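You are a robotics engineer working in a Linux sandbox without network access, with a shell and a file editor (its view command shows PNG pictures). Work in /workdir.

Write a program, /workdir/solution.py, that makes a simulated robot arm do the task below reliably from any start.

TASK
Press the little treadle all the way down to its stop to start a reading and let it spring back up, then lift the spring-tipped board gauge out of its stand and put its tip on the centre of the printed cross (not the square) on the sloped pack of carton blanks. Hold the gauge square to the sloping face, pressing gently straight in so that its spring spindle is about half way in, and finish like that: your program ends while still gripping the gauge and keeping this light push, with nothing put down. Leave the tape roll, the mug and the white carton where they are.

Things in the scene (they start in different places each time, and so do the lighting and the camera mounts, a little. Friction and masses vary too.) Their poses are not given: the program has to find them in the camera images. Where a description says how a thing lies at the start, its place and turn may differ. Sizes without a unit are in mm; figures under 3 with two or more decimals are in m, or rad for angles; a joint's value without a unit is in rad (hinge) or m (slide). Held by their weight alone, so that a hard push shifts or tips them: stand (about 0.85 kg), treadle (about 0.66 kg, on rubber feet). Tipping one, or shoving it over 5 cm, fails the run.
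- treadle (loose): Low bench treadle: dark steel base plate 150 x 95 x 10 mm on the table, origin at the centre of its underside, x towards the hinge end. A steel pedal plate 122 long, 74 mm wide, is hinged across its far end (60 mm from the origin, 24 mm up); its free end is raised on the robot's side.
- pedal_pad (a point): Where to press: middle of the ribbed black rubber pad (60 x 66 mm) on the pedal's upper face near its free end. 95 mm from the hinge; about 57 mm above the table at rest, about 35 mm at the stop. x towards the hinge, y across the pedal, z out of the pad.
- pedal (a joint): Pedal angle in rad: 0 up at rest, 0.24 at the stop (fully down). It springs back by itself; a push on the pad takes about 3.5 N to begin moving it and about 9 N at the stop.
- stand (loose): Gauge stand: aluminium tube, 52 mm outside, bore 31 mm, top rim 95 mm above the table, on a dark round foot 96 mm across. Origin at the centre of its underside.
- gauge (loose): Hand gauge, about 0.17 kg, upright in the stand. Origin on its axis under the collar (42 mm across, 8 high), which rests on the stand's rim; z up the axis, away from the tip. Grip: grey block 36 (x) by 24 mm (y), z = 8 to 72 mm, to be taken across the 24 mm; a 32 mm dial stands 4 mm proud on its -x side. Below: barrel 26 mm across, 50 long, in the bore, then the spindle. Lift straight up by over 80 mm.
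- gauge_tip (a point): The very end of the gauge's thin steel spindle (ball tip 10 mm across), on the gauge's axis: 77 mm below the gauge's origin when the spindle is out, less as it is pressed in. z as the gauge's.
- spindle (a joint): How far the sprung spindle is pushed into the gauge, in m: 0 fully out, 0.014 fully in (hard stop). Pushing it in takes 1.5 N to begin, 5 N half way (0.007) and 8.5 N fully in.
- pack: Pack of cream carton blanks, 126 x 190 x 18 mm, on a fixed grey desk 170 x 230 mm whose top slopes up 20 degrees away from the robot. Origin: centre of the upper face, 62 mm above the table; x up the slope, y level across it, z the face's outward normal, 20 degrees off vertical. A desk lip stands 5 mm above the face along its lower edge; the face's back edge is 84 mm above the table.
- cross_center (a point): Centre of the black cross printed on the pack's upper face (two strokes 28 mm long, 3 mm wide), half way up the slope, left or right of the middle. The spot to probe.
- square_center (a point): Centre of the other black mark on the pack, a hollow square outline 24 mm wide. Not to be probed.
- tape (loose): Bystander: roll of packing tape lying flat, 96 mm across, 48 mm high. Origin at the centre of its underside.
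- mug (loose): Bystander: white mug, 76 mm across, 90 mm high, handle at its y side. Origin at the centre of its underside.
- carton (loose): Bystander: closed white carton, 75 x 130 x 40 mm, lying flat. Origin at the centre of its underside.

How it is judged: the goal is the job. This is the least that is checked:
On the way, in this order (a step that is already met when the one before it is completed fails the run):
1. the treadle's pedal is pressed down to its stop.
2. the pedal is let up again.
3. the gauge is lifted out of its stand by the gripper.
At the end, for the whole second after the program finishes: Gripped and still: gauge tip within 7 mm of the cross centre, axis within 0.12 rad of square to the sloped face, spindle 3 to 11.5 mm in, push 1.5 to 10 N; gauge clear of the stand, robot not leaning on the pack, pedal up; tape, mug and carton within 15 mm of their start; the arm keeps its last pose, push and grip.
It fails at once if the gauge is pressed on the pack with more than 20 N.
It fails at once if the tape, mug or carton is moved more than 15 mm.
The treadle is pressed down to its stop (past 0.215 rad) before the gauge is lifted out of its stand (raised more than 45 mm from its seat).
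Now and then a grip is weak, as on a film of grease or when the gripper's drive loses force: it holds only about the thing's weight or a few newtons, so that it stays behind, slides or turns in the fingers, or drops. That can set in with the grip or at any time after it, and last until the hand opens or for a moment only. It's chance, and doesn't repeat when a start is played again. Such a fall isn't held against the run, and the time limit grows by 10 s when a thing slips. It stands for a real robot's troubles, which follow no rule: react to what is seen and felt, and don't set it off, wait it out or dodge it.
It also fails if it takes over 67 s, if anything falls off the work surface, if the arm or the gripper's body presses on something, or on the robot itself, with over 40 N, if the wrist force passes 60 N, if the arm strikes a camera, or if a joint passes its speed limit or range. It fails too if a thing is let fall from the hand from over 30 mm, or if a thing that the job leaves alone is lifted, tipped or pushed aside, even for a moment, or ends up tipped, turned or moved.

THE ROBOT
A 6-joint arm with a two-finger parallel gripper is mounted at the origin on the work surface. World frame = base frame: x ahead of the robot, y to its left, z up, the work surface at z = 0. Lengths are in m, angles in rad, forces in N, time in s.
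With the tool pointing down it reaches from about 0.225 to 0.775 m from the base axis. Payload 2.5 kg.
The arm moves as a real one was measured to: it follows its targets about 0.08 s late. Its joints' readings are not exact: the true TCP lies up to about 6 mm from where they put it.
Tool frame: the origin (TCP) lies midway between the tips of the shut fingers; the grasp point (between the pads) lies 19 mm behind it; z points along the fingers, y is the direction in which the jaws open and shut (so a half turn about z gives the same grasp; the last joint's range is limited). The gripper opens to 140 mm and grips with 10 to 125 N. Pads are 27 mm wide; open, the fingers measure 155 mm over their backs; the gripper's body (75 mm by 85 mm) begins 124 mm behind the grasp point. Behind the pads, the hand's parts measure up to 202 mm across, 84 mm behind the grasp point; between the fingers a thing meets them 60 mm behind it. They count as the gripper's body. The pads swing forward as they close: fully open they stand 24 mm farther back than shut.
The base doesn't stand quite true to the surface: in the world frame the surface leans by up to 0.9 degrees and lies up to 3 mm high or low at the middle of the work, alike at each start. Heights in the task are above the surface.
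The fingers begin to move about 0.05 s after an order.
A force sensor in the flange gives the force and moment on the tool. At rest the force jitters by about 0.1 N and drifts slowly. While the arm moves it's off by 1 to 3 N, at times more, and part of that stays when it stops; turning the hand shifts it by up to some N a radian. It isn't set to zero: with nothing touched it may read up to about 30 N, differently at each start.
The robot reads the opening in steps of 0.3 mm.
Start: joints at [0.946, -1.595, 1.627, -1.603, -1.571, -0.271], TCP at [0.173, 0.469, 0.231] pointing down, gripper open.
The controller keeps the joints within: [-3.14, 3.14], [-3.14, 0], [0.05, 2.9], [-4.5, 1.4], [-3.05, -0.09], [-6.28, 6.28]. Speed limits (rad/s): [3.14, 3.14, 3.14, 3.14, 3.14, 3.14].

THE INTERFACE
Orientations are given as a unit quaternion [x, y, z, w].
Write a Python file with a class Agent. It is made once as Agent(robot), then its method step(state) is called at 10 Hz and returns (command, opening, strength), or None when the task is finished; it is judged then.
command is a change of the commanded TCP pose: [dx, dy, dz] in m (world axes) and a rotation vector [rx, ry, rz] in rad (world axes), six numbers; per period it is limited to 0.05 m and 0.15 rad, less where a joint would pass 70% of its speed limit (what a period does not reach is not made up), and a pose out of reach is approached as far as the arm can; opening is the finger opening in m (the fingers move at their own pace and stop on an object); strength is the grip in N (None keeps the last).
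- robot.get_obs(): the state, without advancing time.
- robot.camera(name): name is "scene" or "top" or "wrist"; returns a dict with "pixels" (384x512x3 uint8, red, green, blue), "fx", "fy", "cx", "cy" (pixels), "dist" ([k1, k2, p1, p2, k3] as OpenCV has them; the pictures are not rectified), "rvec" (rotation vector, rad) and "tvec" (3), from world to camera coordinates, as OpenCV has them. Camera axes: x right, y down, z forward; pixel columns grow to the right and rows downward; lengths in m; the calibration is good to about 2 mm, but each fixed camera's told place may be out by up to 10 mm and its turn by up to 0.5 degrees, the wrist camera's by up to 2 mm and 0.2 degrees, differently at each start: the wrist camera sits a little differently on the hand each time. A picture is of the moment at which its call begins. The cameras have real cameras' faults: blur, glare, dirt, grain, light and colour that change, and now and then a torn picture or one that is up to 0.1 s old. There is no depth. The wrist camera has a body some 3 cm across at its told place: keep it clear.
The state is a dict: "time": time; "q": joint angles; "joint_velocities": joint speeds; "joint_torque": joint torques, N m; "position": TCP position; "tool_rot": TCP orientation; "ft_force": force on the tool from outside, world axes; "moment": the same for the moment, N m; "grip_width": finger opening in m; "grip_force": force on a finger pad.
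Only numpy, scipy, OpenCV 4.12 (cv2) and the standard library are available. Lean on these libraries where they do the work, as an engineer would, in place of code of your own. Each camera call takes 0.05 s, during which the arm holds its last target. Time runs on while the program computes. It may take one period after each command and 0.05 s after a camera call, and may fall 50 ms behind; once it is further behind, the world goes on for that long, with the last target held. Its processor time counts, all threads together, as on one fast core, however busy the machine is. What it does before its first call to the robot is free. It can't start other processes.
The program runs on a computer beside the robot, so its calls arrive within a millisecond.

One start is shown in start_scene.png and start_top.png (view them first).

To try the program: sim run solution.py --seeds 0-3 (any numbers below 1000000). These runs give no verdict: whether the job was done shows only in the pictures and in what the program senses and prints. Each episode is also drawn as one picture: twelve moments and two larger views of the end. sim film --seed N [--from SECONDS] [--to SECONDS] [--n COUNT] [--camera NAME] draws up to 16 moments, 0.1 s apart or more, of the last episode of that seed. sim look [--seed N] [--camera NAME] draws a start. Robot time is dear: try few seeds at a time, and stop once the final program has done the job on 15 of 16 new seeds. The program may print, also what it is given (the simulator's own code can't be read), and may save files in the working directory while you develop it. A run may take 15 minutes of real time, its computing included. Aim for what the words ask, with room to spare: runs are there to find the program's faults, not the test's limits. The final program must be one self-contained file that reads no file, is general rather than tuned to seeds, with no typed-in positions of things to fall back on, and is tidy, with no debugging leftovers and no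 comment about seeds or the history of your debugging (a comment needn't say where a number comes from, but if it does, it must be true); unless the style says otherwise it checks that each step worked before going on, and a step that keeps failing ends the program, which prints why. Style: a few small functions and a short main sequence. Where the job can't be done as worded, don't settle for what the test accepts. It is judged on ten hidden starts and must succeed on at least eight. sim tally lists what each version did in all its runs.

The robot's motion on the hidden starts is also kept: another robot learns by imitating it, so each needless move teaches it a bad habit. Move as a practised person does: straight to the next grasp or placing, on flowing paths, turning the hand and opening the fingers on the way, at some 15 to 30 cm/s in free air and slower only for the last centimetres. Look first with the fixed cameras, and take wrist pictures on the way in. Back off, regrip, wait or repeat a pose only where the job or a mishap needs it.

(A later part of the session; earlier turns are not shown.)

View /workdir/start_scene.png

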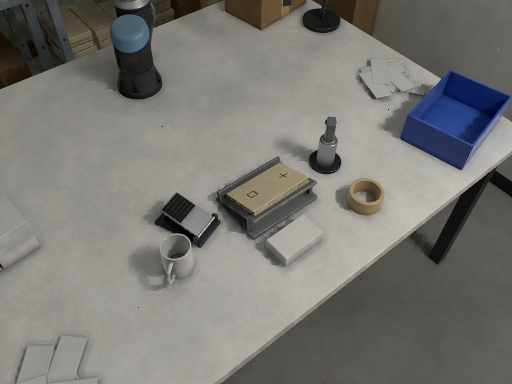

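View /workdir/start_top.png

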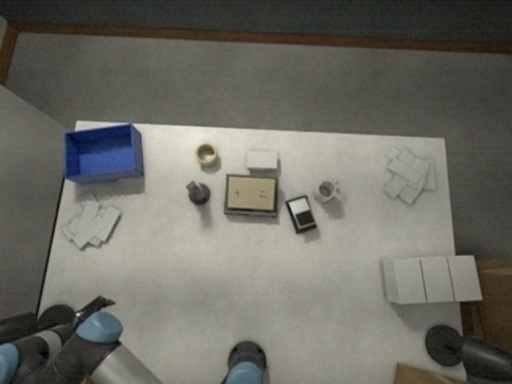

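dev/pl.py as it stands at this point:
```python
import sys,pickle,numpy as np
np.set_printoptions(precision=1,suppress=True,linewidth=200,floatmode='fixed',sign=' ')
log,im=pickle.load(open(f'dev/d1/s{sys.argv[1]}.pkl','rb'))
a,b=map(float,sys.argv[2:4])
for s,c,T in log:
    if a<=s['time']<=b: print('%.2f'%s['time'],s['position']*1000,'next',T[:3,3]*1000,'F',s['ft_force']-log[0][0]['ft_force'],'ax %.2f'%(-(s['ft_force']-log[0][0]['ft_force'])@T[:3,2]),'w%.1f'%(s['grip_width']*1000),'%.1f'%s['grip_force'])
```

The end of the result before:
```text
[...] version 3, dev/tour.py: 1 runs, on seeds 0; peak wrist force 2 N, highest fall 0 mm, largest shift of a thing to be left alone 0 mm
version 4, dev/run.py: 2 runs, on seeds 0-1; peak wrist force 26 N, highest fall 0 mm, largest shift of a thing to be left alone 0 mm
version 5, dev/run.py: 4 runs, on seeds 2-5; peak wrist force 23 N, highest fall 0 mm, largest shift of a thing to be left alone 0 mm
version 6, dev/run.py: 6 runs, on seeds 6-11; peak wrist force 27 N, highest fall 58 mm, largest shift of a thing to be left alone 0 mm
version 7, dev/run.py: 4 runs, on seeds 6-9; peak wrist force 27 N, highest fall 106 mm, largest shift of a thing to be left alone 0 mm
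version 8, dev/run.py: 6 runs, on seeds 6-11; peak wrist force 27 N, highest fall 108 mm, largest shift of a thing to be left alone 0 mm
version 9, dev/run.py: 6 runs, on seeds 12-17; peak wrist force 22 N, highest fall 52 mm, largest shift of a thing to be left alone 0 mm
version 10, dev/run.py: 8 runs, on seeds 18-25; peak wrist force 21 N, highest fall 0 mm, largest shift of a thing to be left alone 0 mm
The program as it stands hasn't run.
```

```bash
cd /workdir && cat -n solution.py | sed -n 714,820p; cat dev/logwrap.py dev/drop.py dev/slack.py; cat dev/ed.py
```

```bash
cd /workdir && grep -E 'seed|locate|END|pushes|final|At ' dev/out.txt; python3 dev/pl.py 18 10.4 12.4; python3 dev/pl.py 19 14.5 18.4
```

```text
   714	
   715	def recover(arm, grip, table):
   716	    """Stop after a slip and see where the gauge is. Returns the grip to go on with, or else how to get one."""
   717	    yield from arm.stop()
   718	    if grip is None:
   719	        return None, take_from_table
   720	    if grip.empty:
   721	        return None, take_from_stand if arm.distance(table.stand) < OVER_STAND else take_from_table
   722	    grip.locate(table)
   723	    height = height_in_stand(arm, grip, table.stand)
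   724	    print('height', height)  # DEBUG
   725	    if height == np.inf:
   726	        return grip, None
   727	    seated = pose(z=-max(0, height - 0.006)) @ arm.target
   728	    yield from arm.move(lambda: seated, 0.1)
   729	    yield from arm.wait(3)
   730	    return None, take_from_stand
   731	
   732	
   733	def job(arm):
   734	    table = Table(arm)
   735	    yield from press_treadle(arm, table.treadle)
   736	    grip, take = None, take_from_stand
   737	    for _ in range(8):
   738	        try:
   739	            grip = grip or (yield from take(arm, table))
   740	            yield from lift(arm, grip, table.stand)
   741	            yield from probe(arm, grip, table)
   742	            return
   743	        except Slipped as mishap:
   744	            print(f"At {arm.state['time']:.1f} s {mishap}.")
   745	        grip, take = yield from recover(arm, grip, table)
   746	    raise Failed("the gauge keeps slipping")
   747	
   748	
   749	class Agent:
   750	    def __init__(self, robot):
   751	        self.arm = Arm(robot)
   752	        self.job = job(self.arm)
   753	
   754	    def step(self, state):
   755	        self.arm.sense(state)
   756	        try:
   757	            return next(self.job, None)
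   758	        except Failed as reason:
   759	            print(f"Stopped: {reason}.")
   760	            return None

import pickle as _pk, os as _os, time as _tm
_Agent = Agent
class _Rob:
    def __init__(s, r): s.r = r; s.im = []
    def get_obs(s): return s.r.get_obs()
    def camera(s, n):
        st = s.r.get_obs(); c = s.r.camera(n); s.im.append((n, st, c)); return c
class Agent:
    def __init__(s, r): s.r = _Rob(r); s.a = _Agent(s.r); s.log = []
    def step(s, st):
        try: c = s.a.step(st)
        except Exception:
            import traceback; print(traceback.format_exc()); c = None
        s.log.append((st, c, s.a.arm.target.copy()))
        if c is None:
            for _n in ('wrist','scene','scene','scene'): s.r.camera(_n)
        if c is None:
            f = '/workdir/dev/d1/tmp%d_%d.pkl' % (_os.getpid(), _tm.time()*1000); _pk.dump((s.log, s.r.im), open(f, 'wb')); print('FILE', f)
        return c

_A2 = Agent
class Agent(_A2):
    tg = None
    def step(s, st):
        c = _A2.step(s, st)
        if s.tg is None and st['grip_force'] > 40 and st['position'][2] > 0.19 and st['grip_width'] > .02:
            s.tg = st['time'] + np.random.default_rng().uniform(0.2, 1.6); print('DROP AT', s.tg)
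        if c is not None and s.tg is not None and s.tg < st['time'] < s.tg + .3: c = (c[0], 0.026, c[2])
        return c

_A2 = Agent
class Agent(_A2):
    tg = None
    def step(s, st):
        c = _A2.step(s, st)
        if s.tg is None and st['grip_force'] > 40 and st['position'][2] > 0.15 and st['grip_width'] > .02:
            r = np.random.default_rng()
            s.tg = st['time'] + r.uniform(0.1, 3.2); s.d = r.choice([.12, .22, .22]); s.w = r.choice([.0245, .025, .026]); print('SLACK AT', s.tg, s.d, s.w)
        if c is not None and s.tg is not None and s.tg < st['time'] < s.tg + s.d: c = (c[0], s.w, c[2]); print('slack', st['time'], st['grip_force'], st['grip_width'])
        return c
s=open('/workdir/solution.py').read()
def rep(a,b):
    global s
    assert s.count(a)==1,(s.count(a),a)
    s=s.replace(a,b)
def between(a,b,new):
    global s
    i=s.index(a);j=s.index(b,i); s=s[:i]+new+s[j:]
def save(): open('/workdir/solution.py','w').write(s)
```

```text
seed 18: ran (15.92 s, 1.48 s of it while the program computed)
    At 11.2 s the gauge has moved in the fingers.
       locate [-1.5  1.3 89.3] -0.0 0.45 [-7.1  1.3 91.3] 0.03 0.52 gain 0.077
       locate [-1.4  1.2 89.2] -0.0 0.44 [-7.1  1.2 91.2] 0.032 0.52 gain 0.077
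       locate [-1.4  1.2 89.3] -0.001 0.44 [-7.1  1.2 91.3] 0.031 0.52 gain 0.076
    pushes [2.8 4.  4.8 4.8]
       locate [-7.7  0.8 91.2] 0.037 0.52 [-9.5  0.8 90.8] 0.053 0.52 gain 0.005
    END tip [ 0.3 -0.  -9.8] 0.001
    final push 4.849839705192795
seed 19: ran (18.37 s, 1.88 s of it while the program computed)
    pushes [3.6 3.6 4.3 3.3 4.6 5.7 6.  5.5 5.1 4.4 4.3]
       locate [-0.3 -1.  88.6] -0.001 0.43 [ 0.2 -1.1 86.8] 0.002 0.43 gain -0.013
    END tip [-0.   0.  -7.4] 0.0
    final push 4.507493173751375
seed 20: ran (15.17 s, 1.27 s of it while the program computed)
    pushes [4.1 3.5 4.5 5.1 5.1]
       locate [-0.5  0.9 88. ] -0.004 0.56 [-1.3  0.9 88.1] 0.0 0.56 gain -0.007
    END tip [-0.  -0.  -6.6] 0.0
    final push 5.175553957921646
seed 21: ran (16.5 s, 1.5 s of it while the program computed)
    pushes [2.6 4.5 4.6 5. ]
       locate [ 0.7  0.3 88.1] -0.006 0.43 [ 6.9 -0.1 87.2] -0.049 0.45 gain 0.032
    END tip [ 0.   0.  -9.9] 0.0
    final push 4.75549889836953
seed 22: ran (16.99 s, 1.14 s of it while the program computed)
    pushes [3.7 3.6 4.1 5.1 4.9 5.3]
       locate [ 1.6  0.3 88.3] -0.005 0.43 [ 5.6  0.5 87.9] -0.042 0.45 gain 0.029
    END tip [-0.  0. -9.] 0.0
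    final push 5.286783175889718
seed 23: ran (14.78 s, 1.28 s of it while the program computed)
    pushes [3.  3.6 4.2 4.8 4.7]
       locate [ 0.7  0.3 86.9] -0.006 0.45 [ 2.   0.5 85.6] -0.009 0.45 gain 0.014
    END tip [ -0.    0.  -11.5] 0.0
    final push 5.128741137818906
seed 24: ran (14.15 s, 1.1 s of it while the program computed)
    pushes [3.1 4.4 4.8 4.9]
       locate [-0.6 -2.  88.7] -0.004 0.53 [-0.2 -2.1 89. ] -0.009 0.53 gain -0.005
    END tip [ 0.  -0.  -8.4] 0.0
    final push 5.101118777034358
seed 25: ran (15.1 s, 1.05 s of it while the program computed)
    pushes [3.  3.8 3.9 4.  4.5 4.7 5. ]
       locate [-0.8  0.1 87.9] -0.005 0.49 [ 1.   0.3 89.8] -0.028 0.48 gain -0.028
    END tip [  0.   -0.  -10.1] 0.0
    final push 5.014263483981087
seed 18 drawn, picture: /workdir/pics/film_63_18.png
seed 19 drawn, picture: /workdir/pics/film_63_19.png
seed 20 drawn, picture: /workdir/pics/film_63_20.png
seed 21 drawn, picture: /workdir/pics/film_63_21.png
seed 22 drawn, picture: /workdir/pics/film_63_22.png
seed 23 drawn, picture: /workdir/pics/film_63_23.png
seed 24 drawn, picture: /workdir/pics/film_63_24.png
seed 25 drawn, picture: /workdir/pics/film_63_25.png
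10.40 [ 517.3 -158.7  217.3] next [ 509.5 -110.2  213.5] F [ 3.3 -2.8 -1.1] ax -1.73 w23.4 58.5
10.50 [ 513.1 -131.7  215.0] next [505.0 -81.6 211.3] F [ 4.5 -0.4 -1.3] ax -2.10 w23.4 58.5
10.65 [ 508.3 -101.5  212.8] next [500.6 -53.1 209.1] F [ 2.7 -1.6 -1.4] ax -2.03 w23.4 58.5
10.75 [504.1 -74.5 210.5] next [496.0 -24.5 206.8] F [ 4.4  0.3 -2.1] ax -3.14 w23.4 58.5
10.95 [499.4 -44.1 208.3] next [ 491.5    3.9  204.6] F [ 5.2 -3.1 -2.1] ax -3.74 w23.4 58.5
11.05 [495.1 -17.5 205.9] next [ 488.9   25.0  200.5] F [ 4.3 -0.3 -2.6] ax -3.83 w23.4 58.6
11.20 [ 490.8   10.4  203.2] next [ 488.9   25.0  200.5] F [ 5.0 -0.7  0.6] ax -1.00 w23.1 63.9
11.40 [ 488.6   25.2  200.3] next [ 488.9   25.0  200.5] F [ 2.9  0.2 -2.1] ax -2.84 w23.1 63.9
11.50 [ 488.7   25.1  200.3] next [ 488.9   25.0  200.5] F [ 3.2  0.3 -2.0] ax -2.83 w23.1 63.9
11.60 [ 488.7   25.1  200.2] next [ 488.7   25.1  205.7] F [ 3.0  0.1 -1.9] ax -2.72 w23.1 63.9
12.29 [ 488.6   25.1  201.8] next [ 488.7   25.1  211.6] F [ 2.5  0.2 -3.2] ax -3.83 w23.1 63.9
12.39 [ 488.7   25.1  207.1] next [ 488.1   30.3  212.9] F [ 2.5  1.0 -2.1] ax -2.74 w23.1 63.9
14.64 [ 537.5    2.7  184.6] next [ 542.4    1.4  170.1] F [-0.6 -0.4 -0.8] ax -0.61 w23.4 58.5
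14.74 [ 540.1    2.0  176.0] next [ 544.1    0.7  164.3] F [-0.2 -0.3 -2.5] ax -2.31 w23.4 58.5
14.96 [ 542.9    1.2  168.1] next [ 545.3    0.1  160.3] F [ 0.3  0.8 -0.8] ax -0.77 w23.4 58.5
15.06 [ 544.2    0.6  163.2] next [545.9  -0.5 157.4] F [ 1.3  0.0 -1.7] ax -2.06 w23.4 58.5
15.21 [545.3  -0.1 159.2] next [546.4  -1.1 155.0] F [ 0.0  0.2 -1.6] ax -1.48 w23.4 58.5
15.31 [545.8  -0.6 156.6] next [547.1  -1.5 152.6] F [ 1.0 -0.8 -1.0] ax -1.31 w23.4 58.5
15.41 [546.4  -1.2 154.1] next [547.9  -1.9 150.3] F [ 0.5 -0.1 -1.7] ax -1.76 w23.4 58.5
15.51 [547.2  -1.5 151.8] next [548.7  -2.1 147.9] F [ 1.5 -0.4 -2.1] ax -2.50 w23.4 58.5
15.61 [548.0  -1.9 149.5] next [549.6  -2.3 145.6] F [ 0.2 -0.4  0.4] ax 0.29 w23.4 58.6
15.71 [548.8  -2.1 147.2] next [549.8  -2.3 144.9] F [-1.1  0.2  1.4] ax 1.64 w23.4 58.7
15.81 [549.4  -2.2 145.4] next [550.1  -2.4 144.1] F [-1.4  0.1  1.2] ax 1.64 w23.4 58.8
15.91 [549.8  -2.3 144.7] next [550.2  -2.4 143.7] F [-1.7  0.7  1.8] ax 2.32 w23.4 58.8
16.01 [550.0  -2.4 144.0] next [550.5  -2.5 142.8] F [-1.8  0.8  0.8] ax 1.41 w23.4 58.9
16.11 [550.2  -2.4 143.5] next [550.7  -2.6 142.5] F [-2.0  0.9  2.1] ax 2.69 w23.4 58.9
16.21 [550.5  -2.5 142.8] next [550.6  -2.5 142.6] F [-2.7  0.8  3.0] ax 3.75 w23.4 58.9
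16.31 [550.5  -2.5 142.6] next [550.3  -2.5 143.4] F [-2.8  0.4  3.3] ax 4.07 w23.4 59.0
16.41 [550.4  -2.4 142.9] next [550.1  -2.4 143.9] F [-2.9  0.8  2.7] ax 3.59 w23.4 59.0
16.51 [550.2  -2.4 143.6] next [550.1  -2.4 144.0] F [-2.2  0.5  2.6] ax 3.18 w23.4 59.0
16.61 [550.1  -2.4 144.0] next [550.2  -2.4 143.7] F [-1.7  1.0  2.0] ax 2.50 w23.4 59.0
16.71 [550.1  -2.4 144.0] next [550.2  -2.4 143.7] F [-1.7  0.8  1.9] ax 2.41 w23.4 59.0
```

```bash
cd /workdir && cat dev/pl.py; for s in 18 21 23 25; do echo $s; python3 dev/pl.py $s 0 30 | tail -16; done
```

```text
import sys,pickle,numpy as np
np.set_printoptions(precision=1,suppress=True,linewidth=200,floatmode='fixed',sign=' ')
log,im=pickle.load(open(f'dev/d1/s{sys.argv[1]}.pkl','rb'))
a,b=map(float,sys.argv[2:4])
for s,c,T in log:
    if a<=s['time']<=b: print('%.2f'%s['time'],s['position']*1000,'next',T[:3,3]*1000,'F',s['ft_force']-log[0][0]['ft_force'],'ax %.2f'%(-(s['ft_force']-log[0][0]['ft_force'])@T[:3,2]),'w%.1f'%(s['grip_width']*1000),'%.1f'%s['grip_force'])
18
12.54 [ 488.7   26.6  212.1] next [ 488.4   35.3  211.3] F [ 3.4 -0.5 -3.1] ax -4.06 w23.1 63.9
12.64 [ 488.4   31.4  212.4] next [ 489.7   40.1  201.4] F [ 3.0  0.1 -2.0] ax -2.95 w23.1 63.9
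12.79 [ 489.2   36.7  208.5] next [ 492.0   44.7  188.3] F [ 3.6 -1.2 -0.7] ax -2.03 w23.1 63.9
12.89 [ 490.7   41.1  198.1] next [ 495.8   43.8  177.8] F [ 4.1 -1.1 -1.3] ax -2.78 w23.1 63.9
13.04 [ 493.2   44.4  185.2] next [ 498.9   43.1  169.3] F [ 2.5  0.1 -0.1] ax -0.99 w23.1 63.9
13.14 [ 496.5   43.6  175.8] next [ 501.2   42.7  163.0] F [ 2.8  0.2 -1.7] ax -2.58 w23.1 63.9
13.29 [ 499.6   43.0  167.3] next [ 502.8   42.5  158.9] F [ 3.1  0.1 -0.8] ax -1.84 w23.1 63.9
13.39 [ 501.5   42.7  162.1] next [ 503.9   42.4  156.3] F [ 3.2  0.1 -1.4] ax -2.44 w23.1 63.9
13.54 [ 503.1   42.5  158.1] next [ 504.8   42.4  154.0] F [ 3.3 -0.1 -0.9] ax -2.00 w23.1 63.9
13.64 [ 504.1   42.4  155.7] next [ 505.7   42.2  151.6] F [ 2.7  0.4 -0.9] ax -1.79 w23.1 63.9
13.74 [ 505.0   42.3  153.4] next [ 506.5   42.0  149.3] F [ 2.6  0.2 -1.7] ax -2.50 w23.1 63.9
13.84 [ 505.9   42.1  151.1] next [ 507.4   41.8  146.9] F [ 1.2  0.7  0.4] ax -0.04 w23.1 64.0
13.94 [ 506.8   41.9  148.9] next [ 507.9   41.7  145.4] F [ 1.7  0.9  1.5] ax 0.85 w23.1 64.2
14.04 [ 507.6   41.7  146.9] next [ 508.1   41.7  145.0] F [ 0.7  0.3  2.5] ax 2.10 w23.1 64.4
14.14 [ 508.0   41.6  145.7] next [ 508.1   41.7  145.0] F [ 1.0  0.2  3.4] ax 2.80 w23.1 64.4
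14.24 [ 508.1   41.6  145.4] next [ 508.1   41.7  145.0] F [ 0.9  0.1  3.4] ax 2.81 w23.1 64.5
21
13.12 [ 532.2  166.2  196.6] next [ 534.2  161.1  185.2] F [ 0.4 -0.7  0.4] ax 0.21 w23.4 58.5
13.22 [ 532.4  161.8  190.5] next [ 537.3  160.9  176.4] F [-0.4 -2.5 -0.0] ax -0.05 w23.4 58.5
13.37 [ 535.2  161.1  182.4] next [ 539.9  160.8  169.3] F [ 1.0 -0.7 -0.9] ax -1.19 w23.4 58.5
13.47 [ 537.8  160.9  174.6] next [ 541.6  160.4  164.0] F [ 0.4 -1.5 -1.2] ax -1.38 w23.4 58.5
13.62 [ 540.3  160.6  167.4] next [ 542.7  160.1  160.3] F [ 0.6 -1.9 -0.5] ax -0.80 w23.4 58.5
13.72 [ 541.7  160.3  162.9] next [ 543.4  159.9  157.5] F [ 0.4 -1.9 -0.8] ax -0.98 w23.4 58.5
13.87 [ 542.8  160.0  159.2] next [ 543.9  159.7  155.0] F [ 0.2 -2.0 -0.2] ax -0.38 w23.4 58.5
13.97 [ 543.4  159.8  156.7] next [ 544.6  159.5  152.6] F [ 1.2 -1.2 -0.2] ax -0.70 w23.4 58.5
14.07 [ 544.0  159.7  154.3] next [ 545.3  159.3  150.2] F [ 1.0 -1.7 -1.0] ax -1.40 w23.4 58.5
14.17 [ 544.6  159.4  151.8] next [ 546.1  159.1  147.9] F [ 1.9 -1.3 -0.3] ax -1.04 w23.4 58.5
14.27 [ 545.3  159.2  149.4] next [ 546.9  158.9  145.6] F [ 0.0 -0.7 -0.1] ax -0.15 w23.4 58.5
14.37 [ 546.2  159.1  147.2] next [ 547.8  158.7  143.2] F [-0.4 -1.4  0.8] ax 0.78 w23.4 58.7
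14.47 [ 547.1  158.8  144.9] next [ 548.4  158.5  141.3] F [-0.6 -1.2  2.0] ax 2.01 w23.4 58.9
14.57 [ 547.9  158.7  142.8] next [ 548.5  158.5  141.2] F [-1.5 -1.5  3.7] ax 3.86 w23.4 59.0
14.67 [ 548.3  158.6  141.5] next [ 548.5  158.5  141.1] F [-2.2 -1.3  3.6] ax 4.01 w23.4 59.0
14.77 [ 548.5  158.6  141.4] next [ 548.5  158.5  141.1] F [-2.3 -1.3  3.9] ax 4.35 w23.4 59.1
23
11.46 [ 595.9   30.9  193.7] next [ 604.7   34.7  177.5] F [ 1.3 -0.6 -0.1] ax -0.57 w23.4 58.5
11.61 [ 602.1   35.3  184.2] next [ 607.7   34.2  169.2] F [-0.9 -3.0  1.5] ax 1.50 w23.4 58.5
11.71 [ 605.3   34.7  175.3] next [ 610.0   33.9  163.3] F [-0.5 -1.8  0.3] ax 0.37 w23.4 58.5
11.86 [ 608.2   34.2  167.1] next [ 611.6   33.8  159.3] F [ 0.1 -2.8  1.4] ax 1.04 w23.4 58.5
11.96 [ 610.2   33.9  162.1] next [ 612.8   33.5  156.5] F [-0.7 -2.6  0.0] ax 0.03 w23.4 58.5
12.11 [ 611.8   33.7  158.2] next [ 613.7   33.3  154.2] F [-0.7 -1.7  0.7] ax 0.75 w23.4 58.5
12.21 [ 612.9   33.5  155.8] next [ 614.6   33.1  151.9] F [-0.8 -2.4  0.4] ax 0.48 w23.4 58.5
12.31 [ 613.8   33.3  153.4] next [ 615.4   32.9  149.5] F [-0.6 -2.5  0.4] ax 0.37 w23.4 58.5
12.41 [ 614.6   33.1  151.1] next [ 616.2   32.7  147.2] F [ 0.3 -2.3  0.2] ax -0.11 w23.4 58.5
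12.51 [ 615.5   32.9  148.7] next [ 617.1   32.6  144.8] F [-0.6 -1.7  0.4] ax 0.43 w23.4 58.5
12.61 [ 616.3   32.7  146.4] next [ 617.9   32.4  142.5] F [-0.2 -2.4  1.3] ax 1.13 w23.4 58.7
12.71 [ 617.2   32.5  144.2] next [ 618.4   32.3  141.0] F [-2.0 -2.1  3.1] ax 3.39 w23.4 58.9
12.81 [ 617.9   32.4  142.2] next [ 618.7   32.2  140.3] F [-2.8 -1.7  3.4] ax 4.03 w23.4 59.0
12.91 [ 618.4   32.3  141.0] next [ 618.8   32.2  140.0] F [-3.2 -1.7  3.8] ax 4.55 w23.4 59.0
13.01 [ 618.6   32.3  140.3] next [ 618.9   32.2  139.8] F [-3.3 -1.6  4.5] ax 5.21 w23.4 59.1
13.11 [ 618.7   32.2  140.0] next [ 618.9   32.2  139.8] F [-3.6 -1.3  4.2] ax 5.09 w23.4 59.1
25
11.79 [ 426.0 -103.1  176.1] next [ 430.3 -103.9  164.7] F [-1.5  0.9 -0.3] ax 0.23 w23.4 58.5
11.99 [ 428.9 -103.8  168.6] next [ 431.7 -104.0  160.4] F [-0.9  0.9  0.6] ax 0.93 w23.4 58.5
12.09 [ 430.5 -103.9  163.6] next [ 432.5 -104.0  157.3] F [-0.0  0.6 -1.8] ax -1.70 w23.4 58.5
12.24 [ 431.8 -104.0  159.3] next [ 433.1 -103.9  154.8] F [-1.1  0.9 -0.2] ax 0.23 w23.4 58.5
12.34 [ 432.5 -103.9  156.5] next [ 433.9 -103.8  152.5] F [-1.1 -0.1 -1.3] ax -0.88 w23.4 58.5
12.44 [ 433.2 -103.8  154.1] next [ 434.7 -103.7  150.1] F [-0.2  0.8 -0.4] ax -0.33 w23.4 58.5
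12.54 [ 434.0 -103.8  151.7] next [ 435.6 -103.8  147.8] F [-0.5  0.5 -0.1] ax 0.07 w23.4 58.5
12.64 [ 434.8 -103.7  149.4] next [ 436.4 -103.8  145.4] F [-1.0  0.7 -1.1] ax -0.64 w23.4 58.5
12.74 [ 435.7 -103.8  147.1] next [ 437.3 -103.9  143.1] F [-1.5  1.0  1.6] ax 2.09 w23.4 58.7
12.84 [ 436.6 -103.8  144.8] next [ 437.8 -103.9  141.7] F [-1.6  0.1  2.6] ax 2.96 w23.4 58.8
12.94 [ 437.3 -103.9  142.8] next [ 438.0 -103.9  141.1] F [-3.1  1.2  2.9] ax 3.77 w23.4 58.9
13.04 [ 437.8 -103.9  141.6] next [ 438.2 -104.0  140.6] F [-2.9  1.1  3.0] ax 3.81 w23.4 59.0
13.14 [ 438.0 -103.9  141.0] next [ 438.4 -104.0  140.0] F [-3.3  1.3  3.0] ax 3.95 w23.4 59.0
13.24 [ 438.2 -103.9  140.5] next [ 438.6 -104.0  139.6] F [-3.3  1.4  3.5] ax 4.40 w23.4 59.1
13.34 [ 438.4 -104.0  140.0] next [ 438.6 -104.0  139.5] F [-3.1  1.3  3.8] ax 4.63 w23.4 59.1
13.44 [ 438.5 -103.9  139.7] next [ 438.6 -104.0  139.5] F [-3.3  1.7  4.0] ax 4.89 w23.4 59.1
```

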